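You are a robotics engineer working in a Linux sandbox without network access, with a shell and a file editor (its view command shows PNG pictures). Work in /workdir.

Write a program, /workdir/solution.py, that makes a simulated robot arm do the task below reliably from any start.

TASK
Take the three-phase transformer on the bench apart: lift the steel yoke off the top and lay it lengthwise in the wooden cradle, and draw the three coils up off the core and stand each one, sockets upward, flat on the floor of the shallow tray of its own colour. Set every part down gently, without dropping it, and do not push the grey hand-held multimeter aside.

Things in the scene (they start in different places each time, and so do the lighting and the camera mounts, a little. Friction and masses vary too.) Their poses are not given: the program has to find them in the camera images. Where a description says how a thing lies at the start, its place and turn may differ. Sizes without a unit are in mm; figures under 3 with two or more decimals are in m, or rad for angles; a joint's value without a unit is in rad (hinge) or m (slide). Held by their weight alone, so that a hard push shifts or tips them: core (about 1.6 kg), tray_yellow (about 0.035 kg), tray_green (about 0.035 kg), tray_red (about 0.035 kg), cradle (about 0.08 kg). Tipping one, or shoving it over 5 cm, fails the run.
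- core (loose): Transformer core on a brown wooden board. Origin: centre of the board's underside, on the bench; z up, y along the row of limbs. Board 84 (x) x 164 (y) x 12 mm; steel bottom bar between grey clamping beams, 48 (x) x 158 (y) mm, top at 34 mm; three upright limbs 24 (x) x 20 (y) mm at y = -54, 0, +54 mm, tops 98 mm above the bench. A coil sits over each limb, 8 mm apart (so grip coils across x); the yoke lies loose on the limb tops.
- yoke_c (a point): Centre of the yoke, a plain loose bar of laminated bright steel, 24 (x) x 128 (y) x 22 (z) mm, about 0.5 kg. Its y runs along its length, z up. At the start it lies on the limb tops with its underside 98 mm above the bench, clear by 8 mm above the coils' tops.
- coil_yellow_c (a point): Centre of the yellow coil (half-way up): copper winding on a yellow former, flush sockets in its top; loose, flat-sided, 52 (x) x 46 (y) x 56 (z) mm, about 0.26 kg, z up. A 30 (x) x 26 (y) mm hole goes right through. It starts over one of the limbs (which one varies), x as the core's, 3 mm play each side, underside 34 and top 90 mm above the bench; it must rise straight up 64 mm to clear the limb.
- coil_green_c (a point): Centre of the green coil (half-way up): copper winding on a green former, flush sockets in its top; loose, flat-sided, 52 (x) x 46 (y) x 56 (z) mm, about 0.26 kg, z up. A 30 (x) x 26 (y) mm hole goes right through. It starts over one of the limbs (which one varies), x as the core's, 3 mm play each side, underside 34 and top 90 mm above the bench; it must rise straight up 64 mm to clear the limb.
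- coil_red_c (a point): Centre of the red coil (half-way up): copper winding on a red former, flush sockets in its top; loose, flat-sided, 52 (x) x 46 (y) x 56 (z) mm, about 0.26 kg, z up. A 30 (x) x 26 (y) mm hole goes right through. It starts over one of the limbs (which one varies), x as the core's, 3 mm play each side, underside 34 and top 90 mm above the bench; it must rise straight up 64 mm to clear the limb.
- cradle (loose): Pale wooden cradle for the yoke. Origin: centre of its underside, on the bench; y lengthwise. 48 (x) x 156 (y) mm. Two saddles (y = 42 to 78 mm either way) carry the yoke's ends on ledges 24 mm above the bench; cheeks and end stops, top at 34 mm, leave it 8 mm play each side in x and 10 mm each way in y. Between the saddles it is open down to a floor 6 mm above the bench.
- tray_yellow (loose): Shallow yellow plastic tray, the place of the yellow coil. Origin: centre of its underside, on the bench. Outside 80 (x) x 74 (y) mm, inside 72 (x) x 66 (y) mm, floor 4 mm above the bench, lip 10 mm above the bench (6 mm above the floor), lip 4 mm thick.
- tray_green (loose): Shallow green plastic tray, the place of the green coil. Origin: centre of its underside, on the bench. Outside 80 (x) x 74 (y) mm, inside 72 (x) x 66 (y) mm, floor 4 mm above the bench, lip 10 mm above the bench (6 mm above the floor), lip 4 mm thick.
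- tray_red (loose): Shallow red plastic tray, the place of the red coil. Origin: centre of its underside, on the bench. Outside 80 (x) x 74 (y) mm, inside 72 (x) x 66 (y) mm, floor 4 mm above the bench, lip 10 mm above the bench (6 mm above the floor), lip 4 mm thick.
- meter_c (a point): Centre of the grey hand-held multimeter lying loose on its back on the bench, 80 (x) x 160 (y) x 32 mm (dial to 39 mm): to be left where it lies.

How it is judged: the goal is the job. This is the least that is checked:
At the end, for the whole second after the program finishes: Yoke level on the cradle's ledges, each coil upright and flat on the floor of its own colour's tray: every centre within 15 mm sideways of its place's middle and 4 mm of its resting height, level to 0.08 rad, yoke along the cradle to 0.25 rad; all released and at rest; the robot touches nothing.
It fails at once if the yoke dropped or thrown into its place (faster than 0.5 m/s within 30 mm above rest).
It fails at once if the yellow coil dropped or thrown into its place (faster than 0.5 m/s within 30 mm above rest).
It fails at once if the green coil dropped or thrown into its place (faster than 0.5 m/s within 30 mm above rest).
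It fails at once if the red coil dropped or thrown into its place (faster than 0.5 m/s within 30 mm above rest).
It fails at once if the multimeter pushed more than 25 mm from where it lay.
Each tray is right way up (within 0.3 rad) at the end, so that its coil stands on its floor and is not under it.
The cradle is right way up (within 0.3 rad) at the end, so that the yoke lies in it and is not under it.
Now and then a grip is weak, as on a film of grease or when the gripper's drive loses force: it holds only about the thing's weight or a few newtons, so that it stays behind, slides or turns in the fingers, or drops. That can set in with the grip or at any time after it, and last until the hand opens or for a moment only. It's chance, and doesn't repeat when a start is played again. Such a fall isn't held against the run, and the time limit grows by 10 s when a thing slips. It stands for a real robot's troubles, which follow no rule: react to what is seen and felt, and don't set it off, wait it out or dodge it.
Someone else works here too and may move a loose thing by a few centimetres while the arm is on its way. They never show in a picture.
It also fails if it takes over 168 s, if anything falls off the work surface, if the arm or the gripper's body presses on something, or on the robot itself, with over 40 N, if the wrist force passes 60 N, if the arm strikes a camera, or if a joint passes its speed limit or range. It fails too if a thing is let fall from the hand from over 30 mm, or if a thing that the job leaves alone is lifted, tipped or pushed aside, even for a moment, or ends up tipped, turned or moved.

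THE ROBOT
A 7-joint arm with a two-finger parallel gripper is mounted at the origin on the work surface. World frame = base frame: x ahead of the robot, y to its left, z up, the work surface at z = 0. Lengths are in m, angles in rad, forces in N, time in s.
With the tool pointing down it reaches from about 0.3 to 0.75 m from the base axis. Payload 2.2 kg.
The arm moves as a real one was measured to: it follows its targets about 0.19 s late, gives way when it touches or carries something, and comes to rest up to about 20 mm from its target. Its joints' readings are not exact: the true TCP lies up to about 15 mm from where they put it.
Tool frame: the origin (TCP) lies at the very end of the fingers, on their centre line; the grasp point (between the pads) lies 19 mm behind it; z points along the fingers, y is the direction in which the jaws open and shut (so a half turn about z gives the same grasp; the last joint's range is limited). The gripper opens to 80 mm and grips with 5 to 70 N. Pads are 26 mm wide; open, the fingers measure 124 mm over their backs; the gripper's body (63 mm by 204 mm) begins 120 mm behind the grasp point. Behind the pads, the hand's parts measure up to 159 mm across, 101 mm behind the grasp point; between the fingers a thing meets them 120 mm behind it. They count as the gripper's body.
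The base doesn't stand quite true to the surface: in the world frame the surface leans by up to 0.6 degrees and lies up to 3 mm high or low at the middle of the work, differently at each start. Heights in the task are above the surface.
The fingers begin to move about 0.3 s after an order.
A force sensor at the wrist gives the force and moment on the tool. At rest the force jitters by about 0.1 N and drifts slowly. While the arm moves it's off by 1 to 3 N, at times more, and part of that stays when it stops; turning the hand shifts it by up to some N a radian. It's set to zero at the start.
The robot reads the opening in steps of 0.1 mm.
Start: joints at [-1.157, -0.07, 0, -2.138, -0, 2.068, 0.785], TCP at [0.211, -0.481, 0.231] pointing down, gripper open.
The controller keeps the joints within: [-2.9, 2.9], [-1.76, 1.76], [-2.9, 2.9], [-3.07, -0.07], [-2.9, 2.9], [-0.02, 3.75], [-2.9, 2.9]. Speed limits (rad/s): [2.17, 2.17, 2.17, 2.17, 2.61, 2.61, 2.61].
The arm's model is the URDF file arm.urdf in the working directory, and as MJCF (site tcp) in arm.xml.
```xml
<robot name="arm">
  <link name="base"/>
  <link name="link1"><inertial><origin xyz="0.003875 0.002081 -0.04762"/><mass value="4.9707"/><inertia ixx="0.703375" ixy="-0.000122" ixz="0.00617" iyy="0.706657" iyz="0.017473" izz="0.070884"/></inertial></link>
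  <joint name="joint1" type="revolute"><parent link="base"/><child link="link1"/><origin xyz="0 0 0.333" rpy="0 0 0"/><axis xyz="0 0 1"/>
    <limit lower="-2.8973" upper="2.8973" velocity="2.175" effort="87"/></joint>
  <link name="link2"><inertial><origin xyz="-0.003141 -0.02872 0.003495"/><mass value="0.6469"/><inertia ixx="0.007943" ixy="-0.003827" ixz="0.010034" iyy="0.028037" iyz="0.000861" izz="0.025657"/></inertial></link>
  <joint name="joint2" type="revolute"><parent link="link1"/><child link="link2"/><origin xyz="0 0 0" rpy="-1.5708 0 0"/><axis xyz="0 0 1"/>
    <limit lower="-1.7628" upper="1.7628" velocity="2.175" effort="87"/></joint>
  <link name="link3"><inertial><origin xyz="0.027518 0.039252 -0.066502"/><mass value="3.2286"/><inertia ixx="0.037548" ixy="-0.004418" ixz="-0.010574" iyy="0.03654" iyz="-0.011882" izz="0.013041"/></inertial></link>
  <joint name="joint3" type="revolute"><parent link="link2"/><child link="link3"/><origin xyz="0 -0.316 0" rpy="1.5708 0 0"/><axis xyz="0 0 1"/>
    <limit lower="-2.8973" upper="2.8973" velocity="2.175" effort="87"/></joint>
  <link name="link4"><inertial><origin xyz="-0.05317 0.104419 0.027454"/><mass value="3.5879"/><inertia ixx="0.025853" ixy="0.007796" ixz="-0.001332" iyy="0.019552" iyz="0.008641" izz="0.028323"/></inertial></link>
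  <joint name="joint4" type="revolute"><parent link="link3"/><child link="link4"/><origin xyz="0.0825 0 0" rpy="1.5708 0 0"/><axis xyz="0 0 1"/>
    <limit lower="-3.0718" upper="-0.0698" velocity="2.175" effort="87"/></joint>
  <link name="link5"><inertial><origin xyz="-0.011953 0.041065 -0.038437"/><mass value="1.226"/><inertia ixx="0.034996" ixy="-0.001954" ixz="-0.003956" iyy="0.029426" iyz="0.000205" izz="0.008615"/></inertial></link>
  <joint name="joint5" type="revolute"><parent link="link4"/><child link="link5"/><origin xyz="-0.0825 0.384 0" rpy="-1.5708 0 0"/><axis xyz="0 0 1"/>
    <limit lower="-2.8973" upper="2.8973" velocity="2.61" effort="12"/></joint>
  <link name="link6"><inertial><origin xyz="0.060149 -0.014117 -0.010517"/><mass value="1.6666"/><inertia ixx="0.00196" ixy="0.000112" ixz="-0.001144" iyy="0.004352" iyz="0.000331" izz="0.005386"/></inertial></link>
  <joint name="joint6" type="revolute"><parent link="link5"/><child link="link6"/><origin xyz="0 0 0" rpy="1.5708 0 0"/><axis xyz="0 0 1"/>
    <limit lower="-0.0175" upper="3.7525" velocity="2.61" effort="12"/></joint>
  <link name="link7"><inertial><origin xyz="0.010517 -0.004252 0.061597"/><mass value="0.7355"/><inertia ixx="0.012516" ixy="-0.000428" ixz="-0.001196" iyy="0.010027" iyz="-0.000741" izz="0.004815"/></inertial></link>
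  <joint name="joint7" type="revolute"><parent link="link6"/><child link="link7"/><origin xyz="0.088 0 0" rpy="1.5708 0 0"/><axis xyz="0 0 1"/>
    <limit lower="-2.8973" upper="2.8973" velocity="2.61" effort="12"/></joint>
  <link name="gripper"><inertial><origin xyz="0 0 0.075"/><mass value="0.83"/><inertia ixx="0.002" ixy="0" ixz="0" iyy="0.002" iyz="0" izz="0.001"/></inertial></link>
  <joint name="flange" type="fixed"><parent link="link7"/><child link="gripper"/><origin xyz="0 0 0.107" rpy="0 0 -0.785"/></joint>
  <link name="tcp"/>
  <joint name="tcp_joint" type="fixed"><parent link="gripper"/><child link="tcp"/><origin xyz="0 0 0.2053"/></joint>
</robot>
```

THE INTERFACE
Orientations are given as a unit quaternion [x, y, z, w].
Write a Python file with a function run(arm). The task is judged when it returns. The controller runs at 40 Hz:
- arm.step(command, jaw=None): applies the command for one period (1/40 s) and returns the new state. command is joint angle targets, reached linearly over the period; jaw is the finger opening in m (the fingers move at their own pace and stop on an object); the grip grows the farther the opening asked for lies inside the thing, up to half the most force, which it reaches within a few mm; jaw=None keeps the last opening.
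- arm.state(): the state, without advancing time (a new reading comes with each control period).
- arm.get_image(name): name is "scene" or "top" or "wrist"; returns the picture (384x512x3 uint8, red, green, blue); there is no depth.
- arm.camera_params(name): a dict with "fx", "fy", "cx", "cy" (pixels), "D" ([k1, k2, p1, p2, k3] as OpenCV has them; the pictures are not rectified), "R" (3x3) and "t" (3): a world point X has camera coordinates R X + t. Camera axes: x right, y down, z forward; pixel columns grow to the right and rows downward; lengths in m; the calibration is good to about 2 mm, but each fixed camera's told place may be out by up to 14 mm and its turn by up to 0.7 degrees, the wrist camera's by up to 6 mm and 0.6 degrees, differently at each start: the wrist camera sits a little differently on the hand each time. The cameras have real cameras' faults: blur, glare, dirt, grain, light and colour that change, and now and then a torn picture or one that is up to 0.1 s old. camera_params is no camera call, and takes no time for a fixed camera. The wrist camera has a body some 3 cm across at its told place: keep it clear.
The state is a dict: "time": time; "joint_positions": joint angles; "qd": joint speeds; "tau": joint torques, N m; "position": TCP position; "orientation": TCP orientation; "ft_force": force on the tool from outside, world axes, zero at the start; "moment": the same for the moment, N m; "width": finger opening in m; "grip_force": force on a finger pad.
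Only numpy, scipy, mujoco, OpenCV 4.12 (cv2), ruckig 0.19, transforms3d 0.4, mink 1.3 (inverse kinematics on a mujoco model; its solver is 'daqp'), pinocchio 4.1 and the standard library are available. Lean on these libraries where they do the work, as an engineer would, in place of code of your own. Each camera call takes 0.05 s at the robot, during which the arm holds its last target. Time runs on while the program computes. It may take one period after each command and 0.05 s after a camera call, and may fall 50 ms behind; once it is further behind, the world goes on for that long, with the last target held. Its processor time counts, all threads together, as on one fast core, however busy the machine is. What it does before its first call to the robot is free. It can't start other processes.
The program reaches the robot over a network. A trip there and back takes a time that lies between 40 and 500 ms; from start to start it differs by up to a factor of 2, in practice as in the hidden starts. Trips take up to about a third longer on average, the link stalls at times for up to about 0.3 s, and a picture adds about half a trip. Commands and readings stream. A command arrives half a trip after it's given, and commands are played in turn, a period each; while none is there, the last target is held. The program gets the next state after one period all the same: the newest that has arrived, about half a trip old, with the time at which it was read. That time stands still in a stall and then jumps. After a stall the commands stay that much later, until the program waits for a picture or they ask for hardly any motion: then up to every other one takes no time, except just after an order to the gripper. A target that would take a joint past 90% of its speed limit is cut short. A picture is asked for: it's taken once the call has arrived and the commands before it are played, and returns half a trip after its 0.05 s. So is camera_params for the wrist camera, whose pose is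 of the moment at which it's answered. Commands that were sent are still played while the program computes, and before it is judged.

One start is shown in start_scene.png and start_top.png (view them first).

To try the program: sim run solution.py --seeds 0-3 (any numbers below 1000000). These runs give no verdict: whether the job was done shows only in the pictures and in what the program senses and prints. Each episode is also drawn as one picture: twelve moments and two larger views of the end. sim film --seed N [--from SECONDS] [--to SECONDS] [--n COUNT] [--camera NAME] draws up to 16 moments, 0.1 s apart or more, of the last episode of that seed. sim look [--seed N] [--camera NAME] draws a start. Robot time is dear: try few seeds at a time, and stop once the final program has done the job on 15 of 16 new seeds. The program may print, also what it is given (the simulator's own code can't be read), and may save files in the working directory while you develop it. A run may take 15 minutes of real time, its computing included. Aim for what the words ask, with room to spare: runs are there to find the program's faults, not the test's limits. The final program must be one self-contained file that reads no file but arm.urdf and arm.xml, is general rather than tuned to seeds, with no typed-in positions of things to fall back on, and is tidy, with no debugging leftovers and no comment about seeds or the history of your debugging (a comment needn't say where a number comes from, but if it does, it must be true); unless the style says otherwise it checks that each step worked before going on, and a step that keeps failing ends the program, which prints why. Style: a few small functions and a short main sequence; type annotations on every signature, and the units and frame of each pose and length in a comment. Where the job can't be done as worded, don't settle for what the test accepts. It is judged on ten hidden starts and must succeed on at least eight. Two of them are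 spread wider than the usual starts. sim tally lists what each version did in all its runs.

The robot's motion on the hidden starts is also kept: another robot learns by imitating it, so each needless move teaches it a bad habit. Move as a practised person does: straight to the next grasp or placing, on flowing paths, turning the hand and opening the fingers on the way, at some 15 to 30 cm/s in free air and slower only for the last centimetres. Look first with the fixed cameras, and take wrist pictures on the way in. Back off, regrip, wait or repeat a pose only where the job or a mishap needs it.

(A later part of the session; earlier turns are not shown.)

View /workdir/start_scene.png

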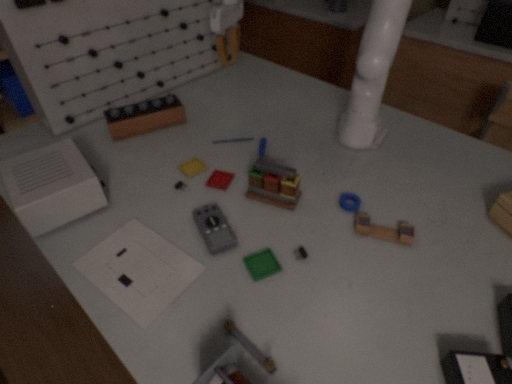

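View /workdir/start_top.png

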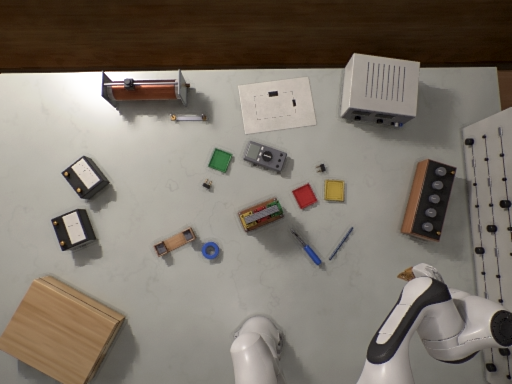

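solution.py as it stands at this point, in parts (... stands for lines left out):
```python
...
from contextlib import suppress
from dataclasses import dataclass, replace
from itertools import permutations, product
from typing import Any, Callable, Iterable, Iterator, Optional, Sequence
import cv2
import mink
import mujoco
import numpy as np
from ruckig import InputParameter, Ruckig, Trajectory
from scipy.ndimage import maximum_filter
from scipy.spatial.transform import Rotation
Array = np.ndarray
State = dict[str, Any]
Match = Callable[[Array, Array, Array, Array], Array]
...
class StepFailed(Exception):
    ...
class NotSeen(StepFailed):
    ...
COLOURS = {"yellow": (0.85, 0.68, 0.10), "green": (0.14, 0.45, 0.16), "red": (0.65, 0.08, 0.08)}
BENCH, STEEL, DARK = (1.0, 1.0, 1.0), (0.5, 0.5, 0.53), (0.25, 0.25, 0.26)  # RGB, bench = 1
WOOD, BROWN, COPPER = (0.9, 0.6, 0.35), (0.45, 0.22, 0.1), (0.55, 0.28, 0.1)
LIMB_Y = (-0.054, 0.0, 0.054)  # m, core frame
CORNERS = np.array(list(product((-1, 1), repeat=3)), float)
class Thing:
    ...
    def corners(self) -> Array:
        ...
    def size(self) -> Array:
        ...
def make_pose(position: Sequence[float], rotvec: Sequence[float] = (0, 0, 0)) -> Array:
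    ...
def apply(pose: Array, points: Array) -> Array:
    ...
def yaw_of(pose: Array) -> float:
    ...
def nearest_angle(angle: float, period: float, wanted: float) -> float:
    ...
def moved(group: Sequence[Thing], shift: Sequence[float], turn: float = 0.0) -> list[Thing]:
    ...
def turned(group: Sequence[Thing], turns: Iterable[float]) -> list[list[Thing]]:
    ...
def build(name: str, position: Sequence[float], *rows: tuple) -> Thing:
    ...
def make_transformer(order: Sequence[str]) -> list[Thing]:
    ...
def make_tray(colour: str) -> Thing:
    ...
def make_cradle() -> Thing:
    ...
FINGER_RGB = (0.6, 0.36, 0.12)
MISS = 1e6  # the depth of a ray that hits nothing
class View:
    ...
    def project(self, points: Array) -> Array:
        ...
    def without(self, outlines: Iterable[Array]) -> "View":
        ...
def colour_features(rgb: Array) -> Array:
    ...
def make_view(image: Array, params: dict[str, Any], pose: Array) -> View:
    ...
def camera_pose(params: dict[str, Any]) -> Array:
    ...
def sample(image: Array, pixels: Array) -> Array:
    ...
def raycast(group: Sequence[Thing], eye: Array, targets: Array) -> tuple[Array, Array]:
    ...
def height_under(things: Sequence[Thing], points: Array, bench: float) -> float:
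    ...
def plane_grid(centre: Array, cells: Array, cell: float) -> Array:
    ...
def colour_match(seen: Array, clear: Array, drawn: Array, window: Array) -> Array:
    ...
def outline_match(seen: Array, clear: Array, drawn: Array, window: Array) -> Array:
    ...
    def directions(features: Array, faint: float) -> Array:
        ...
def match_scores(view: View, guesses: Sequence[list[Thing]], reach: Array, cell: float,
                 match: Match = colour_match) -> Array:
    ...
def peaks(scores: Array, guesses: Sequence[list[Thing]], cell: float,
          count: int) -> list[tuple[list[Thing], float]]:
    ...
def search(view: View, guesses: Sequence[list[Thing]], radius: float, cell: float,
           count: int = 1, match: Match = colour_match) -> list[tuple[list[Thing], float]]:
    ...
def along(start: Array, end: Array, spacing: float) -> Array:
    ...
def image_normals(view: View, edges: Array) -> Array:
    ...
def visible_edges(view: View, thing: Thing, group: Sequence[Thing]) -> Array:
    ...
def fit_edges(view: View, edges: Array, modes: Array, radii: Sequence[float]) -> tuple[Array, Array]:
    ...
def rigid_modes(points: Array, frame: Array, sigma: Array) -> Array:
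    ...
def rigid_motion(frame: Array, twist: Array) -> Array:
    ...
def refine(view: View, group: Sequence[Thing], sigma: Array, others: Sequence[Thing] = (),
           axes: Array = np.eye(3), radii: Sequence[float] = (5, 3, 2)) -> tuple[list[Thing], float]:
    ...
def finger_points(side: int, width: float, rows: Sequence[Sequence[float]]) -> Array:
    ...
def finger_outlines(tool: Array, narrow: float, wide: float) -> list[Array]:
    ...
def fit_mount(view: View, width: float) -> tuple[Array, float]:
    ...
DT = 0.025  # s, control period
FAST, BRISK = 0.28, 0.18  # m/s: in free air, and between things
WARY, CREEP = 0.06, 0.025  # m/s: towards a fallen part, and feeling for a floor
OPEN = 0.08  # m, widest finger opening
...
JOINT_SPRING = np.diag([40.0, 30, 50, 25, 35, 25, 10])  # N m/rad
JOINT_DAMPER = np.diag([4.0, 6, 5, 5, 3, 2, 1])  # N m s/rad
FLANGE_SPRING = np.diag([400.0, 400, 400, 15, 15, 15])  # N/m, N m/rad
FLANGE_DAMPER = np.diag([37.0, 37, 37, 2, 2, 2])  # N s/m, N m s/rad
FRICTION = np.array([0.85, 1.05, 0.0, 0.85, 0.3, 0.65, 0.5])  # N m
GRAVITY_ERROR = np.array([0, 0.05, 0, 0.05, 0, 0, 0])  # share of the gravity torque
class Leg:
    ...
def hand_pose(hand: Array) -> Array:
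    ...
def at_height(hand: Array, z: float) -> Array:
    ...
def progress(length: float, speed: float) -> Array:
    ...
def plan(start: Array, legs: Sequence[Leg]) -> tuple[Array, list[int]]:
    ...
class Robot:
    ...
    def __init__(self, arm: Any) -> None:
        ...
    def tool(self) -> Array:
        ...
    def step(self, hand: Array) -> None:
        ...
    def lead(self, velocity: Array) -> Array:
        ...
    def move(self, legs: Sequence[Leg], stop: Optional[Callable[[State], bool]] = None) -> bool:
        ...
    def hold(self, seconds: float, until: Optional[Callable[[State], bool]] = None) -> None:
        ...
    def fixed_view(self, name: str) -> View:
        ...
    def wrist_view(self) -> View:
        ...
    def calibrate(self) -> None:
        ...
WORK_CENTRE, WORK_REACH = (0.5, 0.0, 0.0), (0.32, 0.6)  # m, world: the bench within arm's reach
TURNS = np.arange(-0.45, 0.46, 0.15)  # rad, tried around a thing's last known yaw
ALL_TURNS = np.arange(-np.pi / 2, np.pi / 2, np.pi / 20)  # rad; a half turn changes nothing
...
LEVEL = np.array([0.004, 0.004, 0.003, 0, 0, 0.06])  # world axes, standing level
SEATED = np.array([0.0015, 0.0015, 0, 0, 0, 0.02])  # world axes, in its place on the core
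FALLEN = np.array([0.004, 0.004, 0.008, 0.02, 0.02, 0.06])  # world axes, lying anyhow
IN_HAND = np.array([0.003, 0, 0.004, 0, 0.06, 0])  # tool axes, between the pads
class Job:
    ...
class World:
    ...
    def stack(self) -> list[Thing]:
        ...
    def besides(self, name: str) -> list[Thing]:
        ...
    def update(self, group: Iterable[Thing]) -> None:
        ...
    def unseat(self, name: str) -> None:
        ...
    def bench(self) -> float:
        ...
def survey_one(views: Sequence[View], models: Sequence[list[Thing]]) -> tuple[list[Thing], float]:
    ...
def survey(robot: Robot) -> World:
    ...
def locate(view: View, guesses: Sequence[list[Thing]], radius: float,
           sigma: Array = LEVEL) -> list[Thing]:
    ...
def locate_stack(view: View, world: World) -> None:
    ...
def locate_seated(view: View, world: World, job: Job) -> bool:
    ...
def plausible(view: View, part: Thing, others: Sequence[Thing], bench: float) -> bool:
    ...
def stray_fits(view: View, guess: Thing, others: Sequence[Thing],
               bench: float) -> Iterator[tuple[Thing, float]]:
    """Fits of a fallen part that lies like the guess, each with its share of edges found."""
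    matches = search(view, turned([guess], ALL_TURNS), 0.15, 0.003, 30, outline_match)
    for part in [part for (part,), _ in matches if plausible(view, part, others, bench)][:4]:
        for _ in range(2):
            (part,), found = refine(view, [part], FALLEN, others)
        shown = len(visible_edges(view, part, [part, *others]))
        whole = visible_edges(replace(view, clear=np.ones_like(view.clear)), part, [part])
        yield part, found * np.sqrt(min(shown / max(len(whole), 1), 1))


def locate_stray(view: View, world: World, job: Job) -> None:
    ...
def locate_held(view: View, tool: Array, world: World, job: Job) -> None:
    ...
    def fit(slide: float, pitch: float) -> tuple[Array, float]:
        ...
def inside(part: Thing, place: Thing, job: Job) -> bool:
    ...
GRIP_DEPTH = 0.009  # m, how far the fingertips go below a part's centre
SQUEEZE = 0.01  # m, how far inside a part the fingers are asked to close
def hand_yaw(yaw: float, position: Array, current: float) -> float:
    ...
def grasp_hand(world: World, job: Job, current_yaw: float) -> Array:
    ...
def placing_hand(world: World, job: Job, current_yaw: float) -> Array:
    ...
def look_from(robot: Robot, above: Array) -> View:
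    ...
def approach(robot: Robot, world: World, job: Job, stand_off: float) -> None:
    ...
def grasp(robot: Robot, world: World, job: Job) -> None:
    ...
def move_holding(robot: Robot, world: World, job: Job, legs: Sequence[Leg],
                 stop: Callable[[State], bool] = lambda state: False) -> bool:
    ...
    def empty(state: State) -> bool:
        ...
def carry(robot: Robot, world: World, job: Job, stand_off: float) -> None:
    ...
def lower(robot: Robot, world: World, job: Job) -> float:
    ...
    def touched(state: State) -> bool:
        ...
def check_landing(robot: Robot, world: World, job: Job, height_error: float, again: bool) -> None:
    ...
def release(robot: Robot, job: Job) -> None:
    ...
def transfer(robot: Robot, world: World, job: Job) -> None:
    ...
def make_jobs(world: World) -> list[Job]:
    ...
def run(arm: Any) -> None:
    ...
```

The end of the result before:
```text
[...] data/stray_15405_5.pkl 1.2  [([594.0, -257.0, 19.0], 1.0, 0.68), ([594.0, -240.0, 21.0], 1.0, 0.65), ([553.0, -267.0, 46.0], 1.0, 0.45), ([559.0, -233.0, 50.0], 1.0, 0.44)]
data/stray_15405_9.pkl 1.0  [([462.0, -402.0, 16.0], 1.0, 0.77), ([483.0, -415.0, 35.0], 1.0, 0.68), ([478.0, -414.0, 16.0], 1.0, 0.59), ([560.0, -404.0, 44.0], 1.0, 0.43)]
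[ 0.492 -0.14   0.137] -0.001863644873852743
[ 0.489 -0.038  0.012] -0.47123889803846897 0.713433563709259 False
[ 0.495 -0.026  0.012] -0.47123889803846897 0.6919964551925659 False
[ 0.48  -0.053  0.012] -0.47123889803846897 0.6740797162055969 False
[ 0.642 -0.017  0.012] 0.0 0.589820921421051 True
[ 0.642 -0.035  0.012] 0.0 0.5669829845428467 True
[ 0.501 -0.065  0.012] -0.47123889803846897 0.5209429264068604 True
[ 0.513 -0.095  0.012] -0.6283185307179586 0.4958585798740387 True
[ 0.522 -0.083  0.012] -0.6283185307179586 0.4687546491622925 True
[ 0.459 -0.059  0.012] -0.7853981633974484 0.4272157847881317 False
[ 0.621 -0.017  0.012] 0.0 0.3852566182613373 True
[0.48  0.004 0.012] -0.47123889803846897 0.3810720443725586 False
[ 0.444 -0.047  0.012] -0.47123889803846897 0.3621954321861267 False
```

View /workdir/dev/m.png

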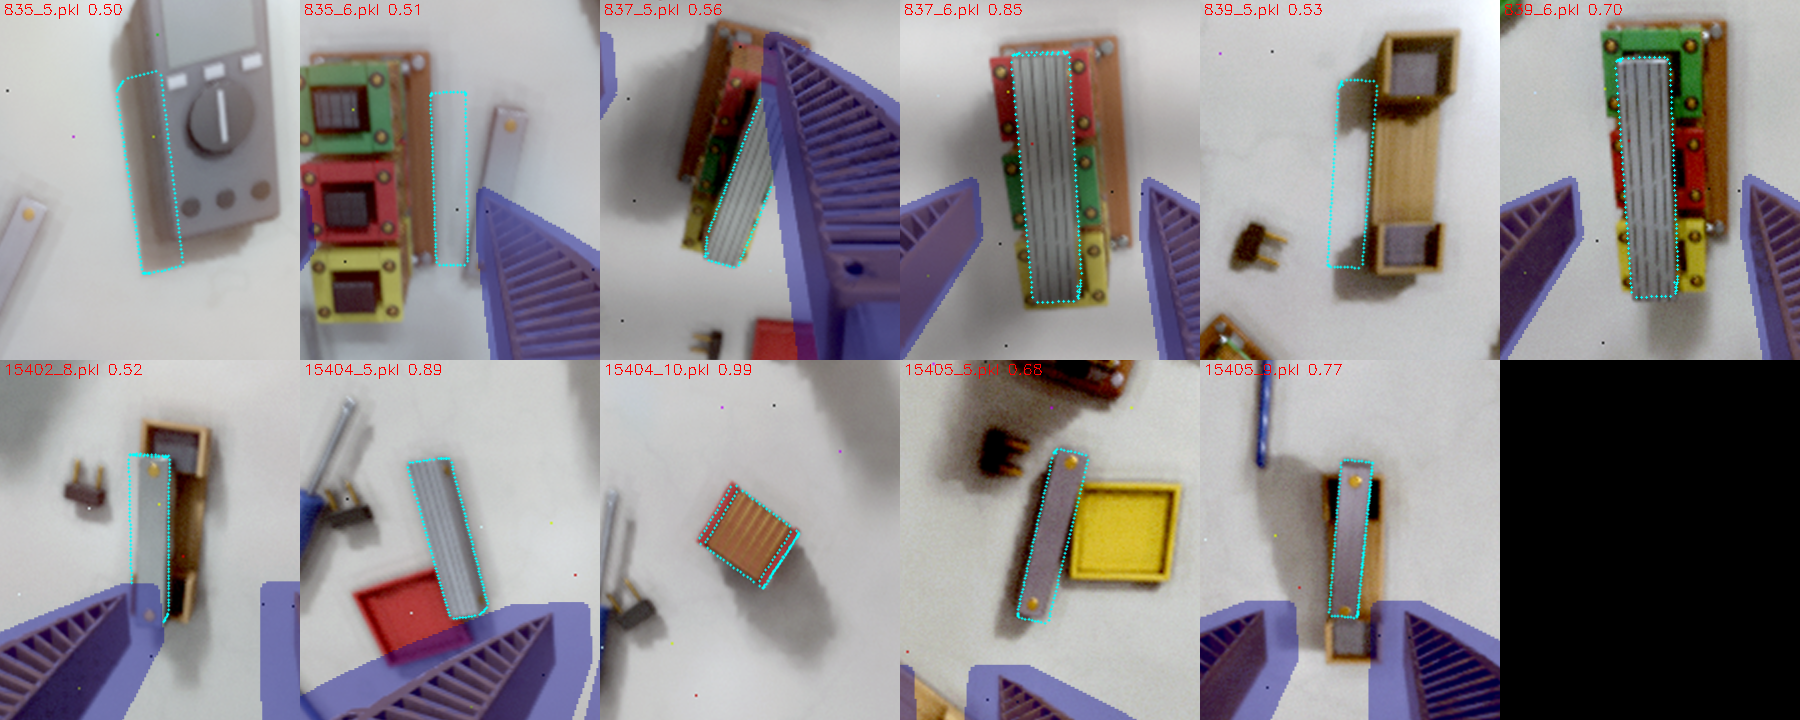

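```bash
cd /workdir; sed -i 's/if plausible(view, part, others, bench)\]\[:4\]/if plausible(view, part, others, bench)][:8]/' solution.py; awk 'length>100{print FILENAME": "FNR": "length}' solution.py; wc -l solution.py; sed -n '1,30p;105,470p' solution.py
```

```bash
cd /workdir; mv data/stray_* data/r08*.pkl data/old; echo "stay lift air none" > dev/modes; sim run dev/inj.py --seeds 19-21
```

```text
solution.py: 285: 101
solution.py: 298: 101
solution.py: 339: 101
solution.py: 675: 103
941 solution.py
"""Take the three-phase transformer apart: the yoke into its cradle, each coil into its tray.

The fixed cameras find everything roughly. A wrist picture on the way in to each grasp and
each placing gives the exact pose relative to the hand, and the wrist force finds the floor.

Units are m, rad, N and s unless a comment says otherwise. A `pose` is a 4x4 matrix from a
thing's own frame to the world (base) frame. A `hand` is (x, y, z, yaw, pitch) of the TCP in
the world frame: pointing down, turned by yaw about world z and by pitch about the jaw axis.
"""
from contextlib import suppress
from dataclasses import dataclass, replace
from itertools import permutations, product
from typing import Any, Callable, Iterable, Iterator, Optional, Sequence

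import cv2
import mink
import mujoco
import numpy as np
from ruckig import InputParameter, Ruckig, Trajectory
from scipy.ndimage import maximum_filter
from scipy.spatial.transform import Rotation

Array = np.ndarray
State = dict[str, Any]
Match = Callable[[Array, Array, Array, Array], Array]
cv2.setNumThreads(1)


class StepFailed(Exception):
    """A step did not work; the message says why."""
                   (0, 0, -28, -23, 52, 46, COLOURS[colour]), (0, 0, -23, 23, 52, 46, COPPER),
                   (0, 0, -28.1, 28.1, 30, 26, DARK)) for colour, y in zip(order, LIMB_Y)]
    return [core, yoke, *coils]


def make_tray(colour: str) -> Thing:
    rgb = COLOURS[colour]
    return build(f"{colour} tray", (0, 0, 0), (0, 0, 0, 4, 80, 74, rgb),
                 *[(38 * s, 0, 4, 10, 4, 74, rgb) for s in (-1, 1)],
                 *[(0, 35 * s, 4, 10, 72, 4, rgb) for s in (-1, 1)])


def make_cradle() -> Thing:
    saddles = [row for s in (-1, 1) for row in (
        (0, 60 * s, 6, 23, 48, 36, WOOD), (0, 58 * s, 23, 24, 40, 32, DARK),
        (0, 76 * s, 23, 34, 40, 4, WOOD), (22, 60 * s, 23, 34, 4, 36, WOOD),
        (-22, 60 * s, 23, 34, 4, 36, WOOD))]
    return build("cradle", (0, 0, 0), (0, 0, 0, 6, 48, 156, WOOD), *saddles)


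# ---------------------------------------------------------------- vision

FINGER_RGB = (0.6, 0.36, 0.12)
MISS = 1e6  # the depth of a ray that hits nothing


@dataclass
class View:
    features: Array  # per pixel: two chroma values and a log brightness
    clear: Array  # per pixel: 1 where nothing known hides the bench
    intrinsics: Array
    pose: Array  # camera frame to world frame

    def project(self, points: Array) -> Array:
        """Pixels of points given in m in the world frame."""
        rays = (points - self.pose[:3, 3]) @ self.pose[:3, :3] @ self.intrinsics.T
        return rays[..., :2] / np.maximum(rays[..., 2:], 1e-3)

    def without(self, outlines: Iterable[Array]) -> "View":
        """The view with the convex hull of each set of points (m, world frame) masked out."""
        clear = self.clear.copy()
        for points in outlines:
            hull = cv2.convexHull(self.project(points).round().astype(np.int32))
            cv2.fillConvexPoly(clear, hull, 0)
            cv2.polylines(clear, [hull], True, 0, 5)
        return replace(self, clear=clear)


def colour_features(rgb: Array) -> Array:
    """Chroma, which shadows hardly change, and a lightly weighted log brightness."""
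    red, green, blue = np.moveaxis(rgb, -1, 0)
    total = red + green + blue + 1.5
    return np.stack([(red - green) / total, ((red + green) / 2 - blue) / total,
                     0.12 * np.log(total / 4.5)], -1).astype(np.float32)


def make_view(image: Array, params: dict[str, Any], pose: Array) -> View:
    """Undistort a picture and balance its colours on the bench, which fills its middle."""
    intrinsics = np.array([[params["fx"], 0, params["cx"]], [0, params["fy"], params["cy"]],
                           [0, 0, 1]])
    rgb = cv2.GaussianBlur(cv2.medianBlur(image, 3).astype(np.float32), (0, 0), 0.6)
    if np.any(params["D"]):
        rgb = cv2.undistort(rgb, intrinsics, np.asarray(params["D"]))
    rgb /= np.maximum(np.percentile(rgb[80:240:4, 100:412:4], 65, axis=(0, 1)), 1)
    return View(colour_features(rgb), np.ones(image.shape[:2], np.float32), intrinsics, pose)


def camera_pose(params: dict[str, Any]) -> Array:
    pose = np.eye(4)
    pose[:3, :3], pose[:3, 3] = params["R"], params["t"]
    return np.linalg.inv(pose)


def sample(image: Array, pixels: Array) -> Array:
    """Bilinear values at a 2-D array of pixels; zero outside the picture."""
    return cv2.remap(image, pixels.astype(np.float32), None, cv2.INTER_LINEAR)


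def raycast(group: Sequence[Thing], eye: Array, targets: Array) -> tuple[Array, Array]:
    """Where rays from eye to targets (m, world) first hit, 1 being the target; and the RGB."""
    depths = []
    for thing in group:
        start = (eye - thing.pose[:3, 3]) @ thing.pose[:3, :3]
        slowness = (1 / ((targets - eye) @ thing.pose[:3, :3] + 1e-12)).T.astype(np.float32)
        middle = (thing.boxes[:, :3, None] - start[:, None]).astype(np.float32) * slowness
        half = thing.boxes[:, 3:6, None].astype(np.float32) * np.abs(slowness)
        enter, leave = (middle - half).max(1), (middle + half).min(1)
        depths.append(np.where(enter < leave, enter, np.inf))
    depths = np.vstack([*depths, np.full(len(targets), MISS, np.float32)])
    palette = np.vstack([*(thing.boxes[:, 6:] for thing in group), BENCH])
    return depths.min(0), palette[depths.argmin(0)]


def height_under(things: Sequence[Thing], points: Array, bench: float) -> float:
    """The highest top (m, world frame) of the things, or the bench, at the points' x and y."""
    eye = np.array([*points[:, :2].mean(0), bench + 20])
    depth, _ = raycast(things, eye, points * (1, 1, 0) + (0, 0, bench))
    return bench + 20 * (1 - min(float(depth.min()), 1.0))


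def plane_grid(centre: Array, cells: Array, cell: float) -> Array:
    """Points (m, world frame) on a level grid that runs `cells` each way from its centre."""
    x, y = np.meshgrid(*(np.arange(-n, n + 1) * cell for n in cells), indexing="ij")
    return centre + np.stack([x, y, np.zeros_like(x)], -1)


def colour_match(seen: Array, clear: Array, drawn: Array, window: Array) -> Array:
    """Normalised correlation of a drawing's colours with the seen ones, for every shift."""
    power = (drawn ** 2).sum(-1)
    energy = (seen ** 2).sum(-1) * clear + 0.02 ** 2 * clear
    shown = np.maximum(cv2.matchTemplate(clear, power, cv2.TM_CCORR), 0.3 * power.sum())
    found = np.maximum(cv2.matchTemplate(energy, window, cv2.TM_CCORR), 1e-3)
    return cv2.matchTemplate(seen * clear[..., None], drawn, cv2.TM_CCORR) / np.sqrt(shown * found)


def outline_match(seen: Array, clear: Array, drawn: Array, window: Array) -> Array:
    """How well edge directions agree for every shift, whatever the colours on their sides."""
    def directions(features: Array, faint: float) -> Array:
        x, y = (cv2.Sobel(features, -1, *order) for order in ((1, 0), (0, 1)))
        doubled = np.stack([(x * x - y * y).sum(-1), (2 * x * y).sum(-1)], -1)
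        return doubled / ((x * x + y * y).sum(-1, keepdims=True) + faint ** 2)

    wanted = directions(drawn, 0.05) * window[..., None]
    shown = directions(seen, 0.05) * clear[..., None]
    return cv2.matchTemplate(shown, wanted, cv2.TM_CCORR) / (wanted ** 2).sum()


def match_scores(view: View, guesses: Sequence[list[Thing]], reach: Array, cell: float,
                 match: Match = colour_match) -> Array:
    """Score each guess for shifts of up to `reach` cells of `cell` (m) along world x and y."""
    eye, first = view.pose[:3, 3], guesses[0]
    height = np.mean([apply(t.pose, t.boxes[:, :3] + t.boxes[:, 3:6] * (0, 0, 1))[:, 2].mean()
                      for t in first])
    centre = np.append(first[0].pose[:2, 3], height)
    rays = np.vstack([thing.corners() for guess in guesses for thing in guess]) - eye
    footprint = eye + rays * (height - eye[2]) / rays[:, 2:]
    halo = round(0.012 / cell)
    cells = np.ceil(np.abs(footprint - centre)[:, :2].max(0) / cell).astype(int) + halo
    pixels = view.project(plane_grid(centre, cells + reach, cell))
    seen, clear = sample(view.features, pixels), sample(view.clear, pixels)
    grid = plane_grid(centre, cells, cell)
    scores = []
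    for guess in guesses:
        depth, rgb = raycast(guess, eye, grid.reshape(-1, 3))
        window = maximum_filter((depth < MISS).reshape(grid.shape[:2]), 2 * halo + 1)
        scores.append(match(seen, clear, colour_features(rgb).reshape(grid.shape),
                            window.astype(np.float32)))
    return np.array(scores)


def peaks(scores: Array, guesses: Sequence[list[Thing]], cell: float,
          count: int) -> list[tuple[list[Thing], float]]:
    """The best guesses, moved to the highest separate peaks of their scores; and those scores."""
    best = scores.max(0)
    spots = sorted(np.argwhere(best == maximum_filter(best, 5)), key=lambda s: -best[s[0], s[1]])
    middle = np.array(best.shape) // 2
    return [(moved(guesses[scores[:, i, j].argmax()], np.append(((i, j) - middle) * cell, 0)),
             float(best[i, j])) for i, j in spots[:count]]


def search(view: View, guesses: Sequence[list[Thing]], radius: float, cell: float,
           count: int = 1, match: Match = colour_match) -> list[tuple[list[Thing], float]]:
    """The best matches within `radius` (m) of where the guesses stand."""
    scores = match_scores(view, guesses, np.full(2, round(radius / cell)), cell, match)
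    return peaks(scores, guesses, cell, count)


def along(start: Array, end: Array, spacing: float) -> Array:
    """Rows of (point, direction) on a line, without its ends."""
    length = np.linalg.norm(end - start)
    inner = np.linspace(start, end, int(length / spacing) + 2)[1:-1]
    return np.hstack([inner, np.broadcast_to((end - start) / length, inner.shape)])


def image_normals(view: View, edges: Array) -> Array:
    step = view.project(edges[:, :3] + 1e-3 * edges[:, 3:6]) - view.project(edges[:, :3])
    return step[:, ::-1] * (-1, 1) / (np.linalg.norm(step, axis=1, keepdims=True) + 1e-9)


def visible_edges(view: View, thing: Thing, group: Sequence[Thing]) -> Array:
    """Rows of (point, direction, expected feature step) on its visible colour edges; world frame."""
    lines = [along(box[:3] + a * box[3:6], box[:3] + b * box[3:6], 0.003) for box in thing.boxes
             for a in CORNERS for b in CORNERS if np.sum(a != b) == 1 and b.sum() > a.sum()]
    own, eye = np.vstack(lines), view.pose[:3, 3]
    edges = np.hstack([apply(thing.pose, own[:, :3]), own[:, 3:] @ thing.pose[:3, :3].T])
    unmasked = sample(view.clear, view.project(edges[None, :, :3]))[0] > 0.9
    edges = edges[unmasked & (raycast(group, eye, edges[:, :3])[0] > 0.997)]
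    across = image_normals(view, edges) @ view.pose[:3, :2].T * 0.0015
    after, before = (colour_features(raycast(group, eye, edges[:, :3] + side * across)[1])
                     for side in (1, -1))
    return np.hstack([edges, after - before])[np.linalg.norm(after - before, axis=1) > 0.03]


def fit_edges(view: View, edges: Array, modes: Array, radii: Sequence[float]) -> tuple[Array, Array]:
    """Amounts of each mode (a 1-sigma motion of every edge point, m) that lay the edges on the
    picture's, searching within `radii` pixels in turn. Also whether each point found its edge."""
    amounts, normals = np.zeros(len(modes)), image_normals(view, edges)
    origin = view.project(edges[:, :3])
    slopes = ((view.project(edges[:, :3] + modes) - view.project(edges[:, :3] - modes)) / 2)
    rates = (slopes * normals).sum(-1).T
    contrast = edges[:, 6:] / np.linalg.norm(edges[:, 6:], axis=1, keepdims=True)
    grey = np.abs(contrast[:, 2]) > 0.9
    for radius in radii:
        offsets = np.arange(-radius, radius + 0.1, 0.25)
        pixels = view.project(edges[:, :3] + np.tensordot(amounts, modes, 1))
        line = pixels[:, None] + offsets[:, None] * normals[:, None]
        step = (sample(view.features, line + normals[:, None])
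                - sample(view.features, line - normals[:, None]))
        response = (step * contrast[:, None]).sum(-1)
        response[grey] = np.abs(response[grey])  # steel may look lighter or darker than the bench
        best = (response * np.exp(-0.5 * (offsets / radius) ** 2)).argmax(1)
        strength = response[np.arange(len(best)), best]
        weight = np.clip(strength / 0.03, 0, 1) * (sample(view.clear, line).min(1) > 0.9)
        gap = offsets[best] + ((pixels - origin) * normals).sum(1)
        for _ in range(6):
            trust = 0.15 * weight / (1 + (3 * (rates @ amounts - gap) / radius) ** 2)
            amounts = np.linalg.solve(rates.T * trust @ rates + np.eye(len(modes)),
                                      rates.T @ (trust * gap))
    return amounts, (weight > 0.3) & (np.abs(rates @ amounts - gap) < 1.0)


def rigid_modes(points: Array, frame: Array, sigma: Array) -> Array:
    """Motions of the points for shifts along (m) and turns about (rad) the axes of a frame."""
    axes = frame[:3, :3].T[:, None]
    motions = np.vstack([np.broadcast_to(axes, (3, *points.shape)),
                         np.cross(axes, points - frame[:3, 3])])
    return motions * sigma[:, None, None]


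def rigid_motion(frame: Array, twist: Array) -> Array:
    return frame @ make_pose(twist[:3], twist[3:]) @ np.linalg.inv(frame)


def refine(view: View, group: Sequence[Thing], sigma: Array, others: Sequence[Thing] = (),
           axes: Array = np.eye(3), radii: Sequence[float] = (5, 3, 2)) -> tuple[list[Thing], float]:
    """Move the group as one, by about `sigma` (m, rad) in the given axes, onto the picture's
    edges; `others` stay put. Returns it and the share of its edge points that were found."""
    edges = np.vstack([visible_edges(view, thing, [*group, *others]) for thing in group])
    if len(edges) < 12:
        return list(group), 0.0
    frame = make_pose(group[0].pose[:3, 3], Rotation.from_matrix(axes).as_rotvec())
    amounts, found = fit_edges(view, edges, rigid_modes(edges[:, :3], frame, sigma), radii)
    motion = rigid_motion(frame, amounts * sigma)
    return [replace(thing, pose=motion @ thing.pose) for thing in group], float(found.mean())


def finger_points(side: int, width: float, rows: Sequence[Sequence[float]]) -> Array:
    """Points (m, tool frame) on a finger from rows of (x, distance behind the pad, z) in mm."""
    x, back, z = np.transpose(rows) / 1e3
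    return np.stack([x, side * (width / 2 + back), z], 1)


def finger_outlines(tool: Array, narrow: float, wide: float) -> list[Array]:
    """Points (m, world frame) around each finger, for any opening between the two given (m)."""
    rows = [(x, back, z) for x in (-13, 13)
            for back, z in ((0, 0), (24, -45), (33, -65), (45, -125), (0, -150))]
    return [apply(tool, np.vstack([finger_points(side, w, rows) for w in (narrow, wide)]))
            for side in (-1, 1)]


def fit_mount(view: View, width: float) -> tuple[Array, float]:
    """The wrist camera's pose in the tool frame, from the fingers' outlines in a view whose
    pose is the told one in that frame. Also the share of the outline that was found."""
    back = [(12.3, 0.5, 0), (12.3, 22.7, -45), (12.3, 29.8, -65)]
    left = finger_points(-1, width, [*back[::-1], (12.3, 0, 0), (-12.3, 0, 0), (-12.3, 0, -95)])
    right = finger_points(1, width, [(12.3, 0, -95), (12.3, 0, 0), *back])
    edges = np.vstack([along(a, b, 0.0025) for outline in (left, right)
                       for a, b in zip(outline, outline[1:])])
    inward = colour_features(np.array(FINGER_RGB)) * (1, 1, 0.3)
    edges = np.hstack([edges, np.tile(inward, (len(edges), 1))])
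    sigma = np.array([0.008, 0.008, 0.008, 0.01, 0.01, 0.015])
    modes = rigid_modes(edges[:, :3], view.pose, sigma)
    amounts, found = fit_edges(view, edges, modes, (12, 8, 5, 3, 2))
    return np.linalg.inv(rigid_motion(view.pose, amounts * sigma)) @ view.pose, float(found.mean())


# ---------------------------------------------------------------- motion

DT = 0.025  # s, control period
FAST, BRISK = 0.28, 0.18  # m/s: in free air, and between things
WARY, CREEP = 0.06, 0.025  # m/s: towards a fallen part, and feeling for a floor
OPEN = 0.08  # m, widest finger opening
# The arm acts as springs and dampers on its joints and its flange, with dry friction in the
# joints and a little too much gravity compensation.
JOINT_SPRING = np.diag([40.0, 30, 50, 25, 35, 25, 10])  # N m/rad
JOINT_DAMPER = np.diag([4.0, 6, 5, 5, 3, 2, 1])  # N m s/rad
FLANGE_SPRING = np.diag([400.0, 400, 400, 15, 15, 15])  # N/m, N m/rad
FLANGE_DAMPER = np.diag([37.0, 37, 37, 2, 2, 2])  # N s/m, N m s/rad
FRICTION = np.array([0.85, 1.05, 0.0, 0.85, 0.3, 0.65, 0.5])  # N m
GRAVITY_ERROR = np.array([0, 0.05, 0, 0.05, 0, 0, 0])  # share of the gravity torque


@dataclass
class Leg:
    """A straight piece of a path. The next leg sets in when this one has `blend` (m) to go."""
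    hand: Array
    speed: float = FAST
    blend: float = 0.0
    jaw: Optional[float] = None  # m, opening ordered when the leg begins


def hand_pose(hand: Array) -> Array:
    turn = Rotation.from_euler("ZYX", (hand[3], hand[4], np.pi))
    return make_pose(hand[:3], turn.as_rotvec())


def at_height(hand: Array, z: float) -> Array:
    return np.array([hand[0], hand[1], z, hand[3], hand[4]])


def progress(length: float, speed: float) -> Array:
    """Distance covered (m) after each period of a jerk-limited move from rest to rest."""
    goal, trajectory = InputParameter(1), Trajectory(1)
    goal.target_position, goal.max_velocity = [length], [speed]
    goal.max_acceleration, goal.max_jerk = [0.8], [4.0]
    Ruckig(1).calculate(goal, trajectory)
    times = np.arange(DT, trajectory.duration + DT, DT)
    return np.array([trajectory.at_time(t)[0][0] for t in times])


def plan(start: Array, legs: Sequence[Leg]) -> tuple[Array, list[int]]:
    """One hand per period along the overlapping legs, and the period in which each begins."""
    moves, begins, begin, previous = [], [], 0, start
    for leg in legs:
        change = leg.hand - previous
        length = max(np.linalg.norm(change[:3]), 0.2 * np.linalg.norm(change[3:]), 1e-4)
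        covered = progress(length, leg.speed)
        moves.append(covered[:, None] / length * change)
        begins.append(begin)
        begin += int(np.sum(length - covered > leg.blend + 1e-9))
        previous = leg.hand
    ticks = np.arange(max(b + len(move) for b, move in zip(begins, moves)))
    return start + sum(move[np.clip(ticks - b, 0, len(move) - 1)] * (ticks >= b)[:, None]
                       for b, move in zip(begins, moves)), begins


class Robot:
    """The arm with inverse kinematics, feed-forward for its softness, and its wrist camera."""

    def __init__(self, arm: Any) -> None:
        self.model = mujoco.MjModel.from_xml_path("arm.xml")
        self.ik = mink.Configuration(self.model)
        self.goal = mink.FrameTask("tcp", "site", 1.0, 1.0)
        self.posture = mink.PostureTask(self.model, [0, 0, 0.05, 0, 0, 0, 0])
        self.posture.set_target(np.zeros(7))
        self.limits = [mink.ConfigurationLimit(self.model, min_distance_from_limits=0.1)]
        self.arm, self.state = arm, arm.state()
        self.ik.update(self.state["joint_positions"])
        self.hand = np.array([*self.state["position"], yaw_of(self.tool()), 0.0])  # as planned
        self.velocity, self.sliding = np.zeros(7), np.zeros(7)
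        self.stopped_at = self.state["position"]  # m, world frame: where `move` last had to brake
        self.jaw = OPEN  # m, opening asked for
        self.weight = self.support = 0.0  # N: carried, and made up for so far
        self.lens = arm.camera_params("wrist")
        self.mount = np.linalg.inv(self.tool()) @ camera_pose(self.lens)  # camera in tool frame

    def tool(self) -> Array:
        """The tool's pose by the latest joint readings."""
        turn = Rotation.from_quat(self.state["orientation"])
        return make_pose(self.state["position"], turn.as_rotvec())

    def step(self, hand: Array) -> None:
        """Lead the arm to `hand` within one period."""
        self.hand = hand
        self.goal.set_target(mink.SE3.from_matrix(hand_pose(hand)))
        velocity = mink.solve_ik(self.ik, [self.goal, self.posture], DT, "daqp", damping=1e-5,
```

```text
seed 19: ran (86.46 s, 9.27 s of it while the program computed)
  peaks (forces smoothed over 0.04 s; joint_speed as a share of its limit): {'wrist_N': 7.58, 'joint_speed': 0.54}
  printed:
    INJECT yoke none 7.9
    INJECT green coil lift 17.2
    green coil: it slipped out of the fingers
    INJECT red coil stay 31.0
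    red coil: it slipped out of the fingers
    INJECT yellow coil air 45.8
    yellow coil: it slipped out of the fingers
    yellow coil: it is not to be seen where it fell
       stray [549.2 130.3  67.6]
       stray [556.1 161.4 145.3]
    yellow coil: the grip is not firm
       stray [531.4 157.4 146.6]
       stray [419.2 227.5  31.1]
    yellow coil: the yellow tray is not clearly in view
    yellow coil: no floor was felt in the yellow tray
    yellow coil: the yellow tray is not clearly in view
    Stopped: the yellow coil could not be brought to the yellow tray
    log 082437_8846
seed 20: ran (76.1 s, 7.74 s of it while the program computed)
  peaks (forces smoothed over 0.04 s; joint_speed as a share of its limit): {'wrist_N': 8.54, 'joint_speed': 0.42}; upsets: ['cradle was moved 26 mm at 3.2 s']
  printed:
    INJECT yoke stay 7.2
    yoke: it slipped out of the fingers
       stray [461.9  97.9 110.8]
       stray [469.   52.4 110.7]
    INJECT green coil lift 25.8
    green coil: it slipped out of the fingers
    INJECT red coil none 40.0
    INJECT yellow coil air 49.2
    yellow coil: it slipped out of the fingers
       stray [701.1  84.3  30.9]
       stray [700.6  82.4  36.3]
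    yellow coil: it slipped out of the fingers
       stray [697.7  82.3  38.3]
       stray [698.5  82.8  36.6]
    log 082443_8845
seed 21: ran (50.31 s, 8.7 s of it while the program computed)
  peaks (forces smoothed over 0.04 s; joint_speed as a share of its limit): {'wrist_N': 20.03, 'joint_speed': 0.44}
  printed:
    INJECT yoke lift 8.4
    yoke: it slipped out of the fingers
       stray [677.   41.4  30.2]
       stray [631.6 -12.   22.8]
    yoke: the fingers ran into something
       stray [673.6  37.9  24.5]
    yoke: it is not to be seen where it fell
       stray [675.   23.2  23.3]
       stray [675.8  -0.8  23.1]
    yoke: the fingers ran into something
       stray [673.   38.3  20.7]
       stray [680.4  35.2  30.3]
    yoke: the grip is not firm
       stray [672.9  37.9  20.7]
       stray [704.  -58.9  23.5]
    yoke: the fingers ran into something
    Stopped: the yoke could not be brought to the cradle
    log 082346_8844
seed 19 drawn, picture: /workdir/pics/film_28_19.png
seed 20 drawn, picture: /workdir/pics/film_28_20.png
seed 21 drawn, picture: /workdir/pics/film_28_21.png
3 run
```

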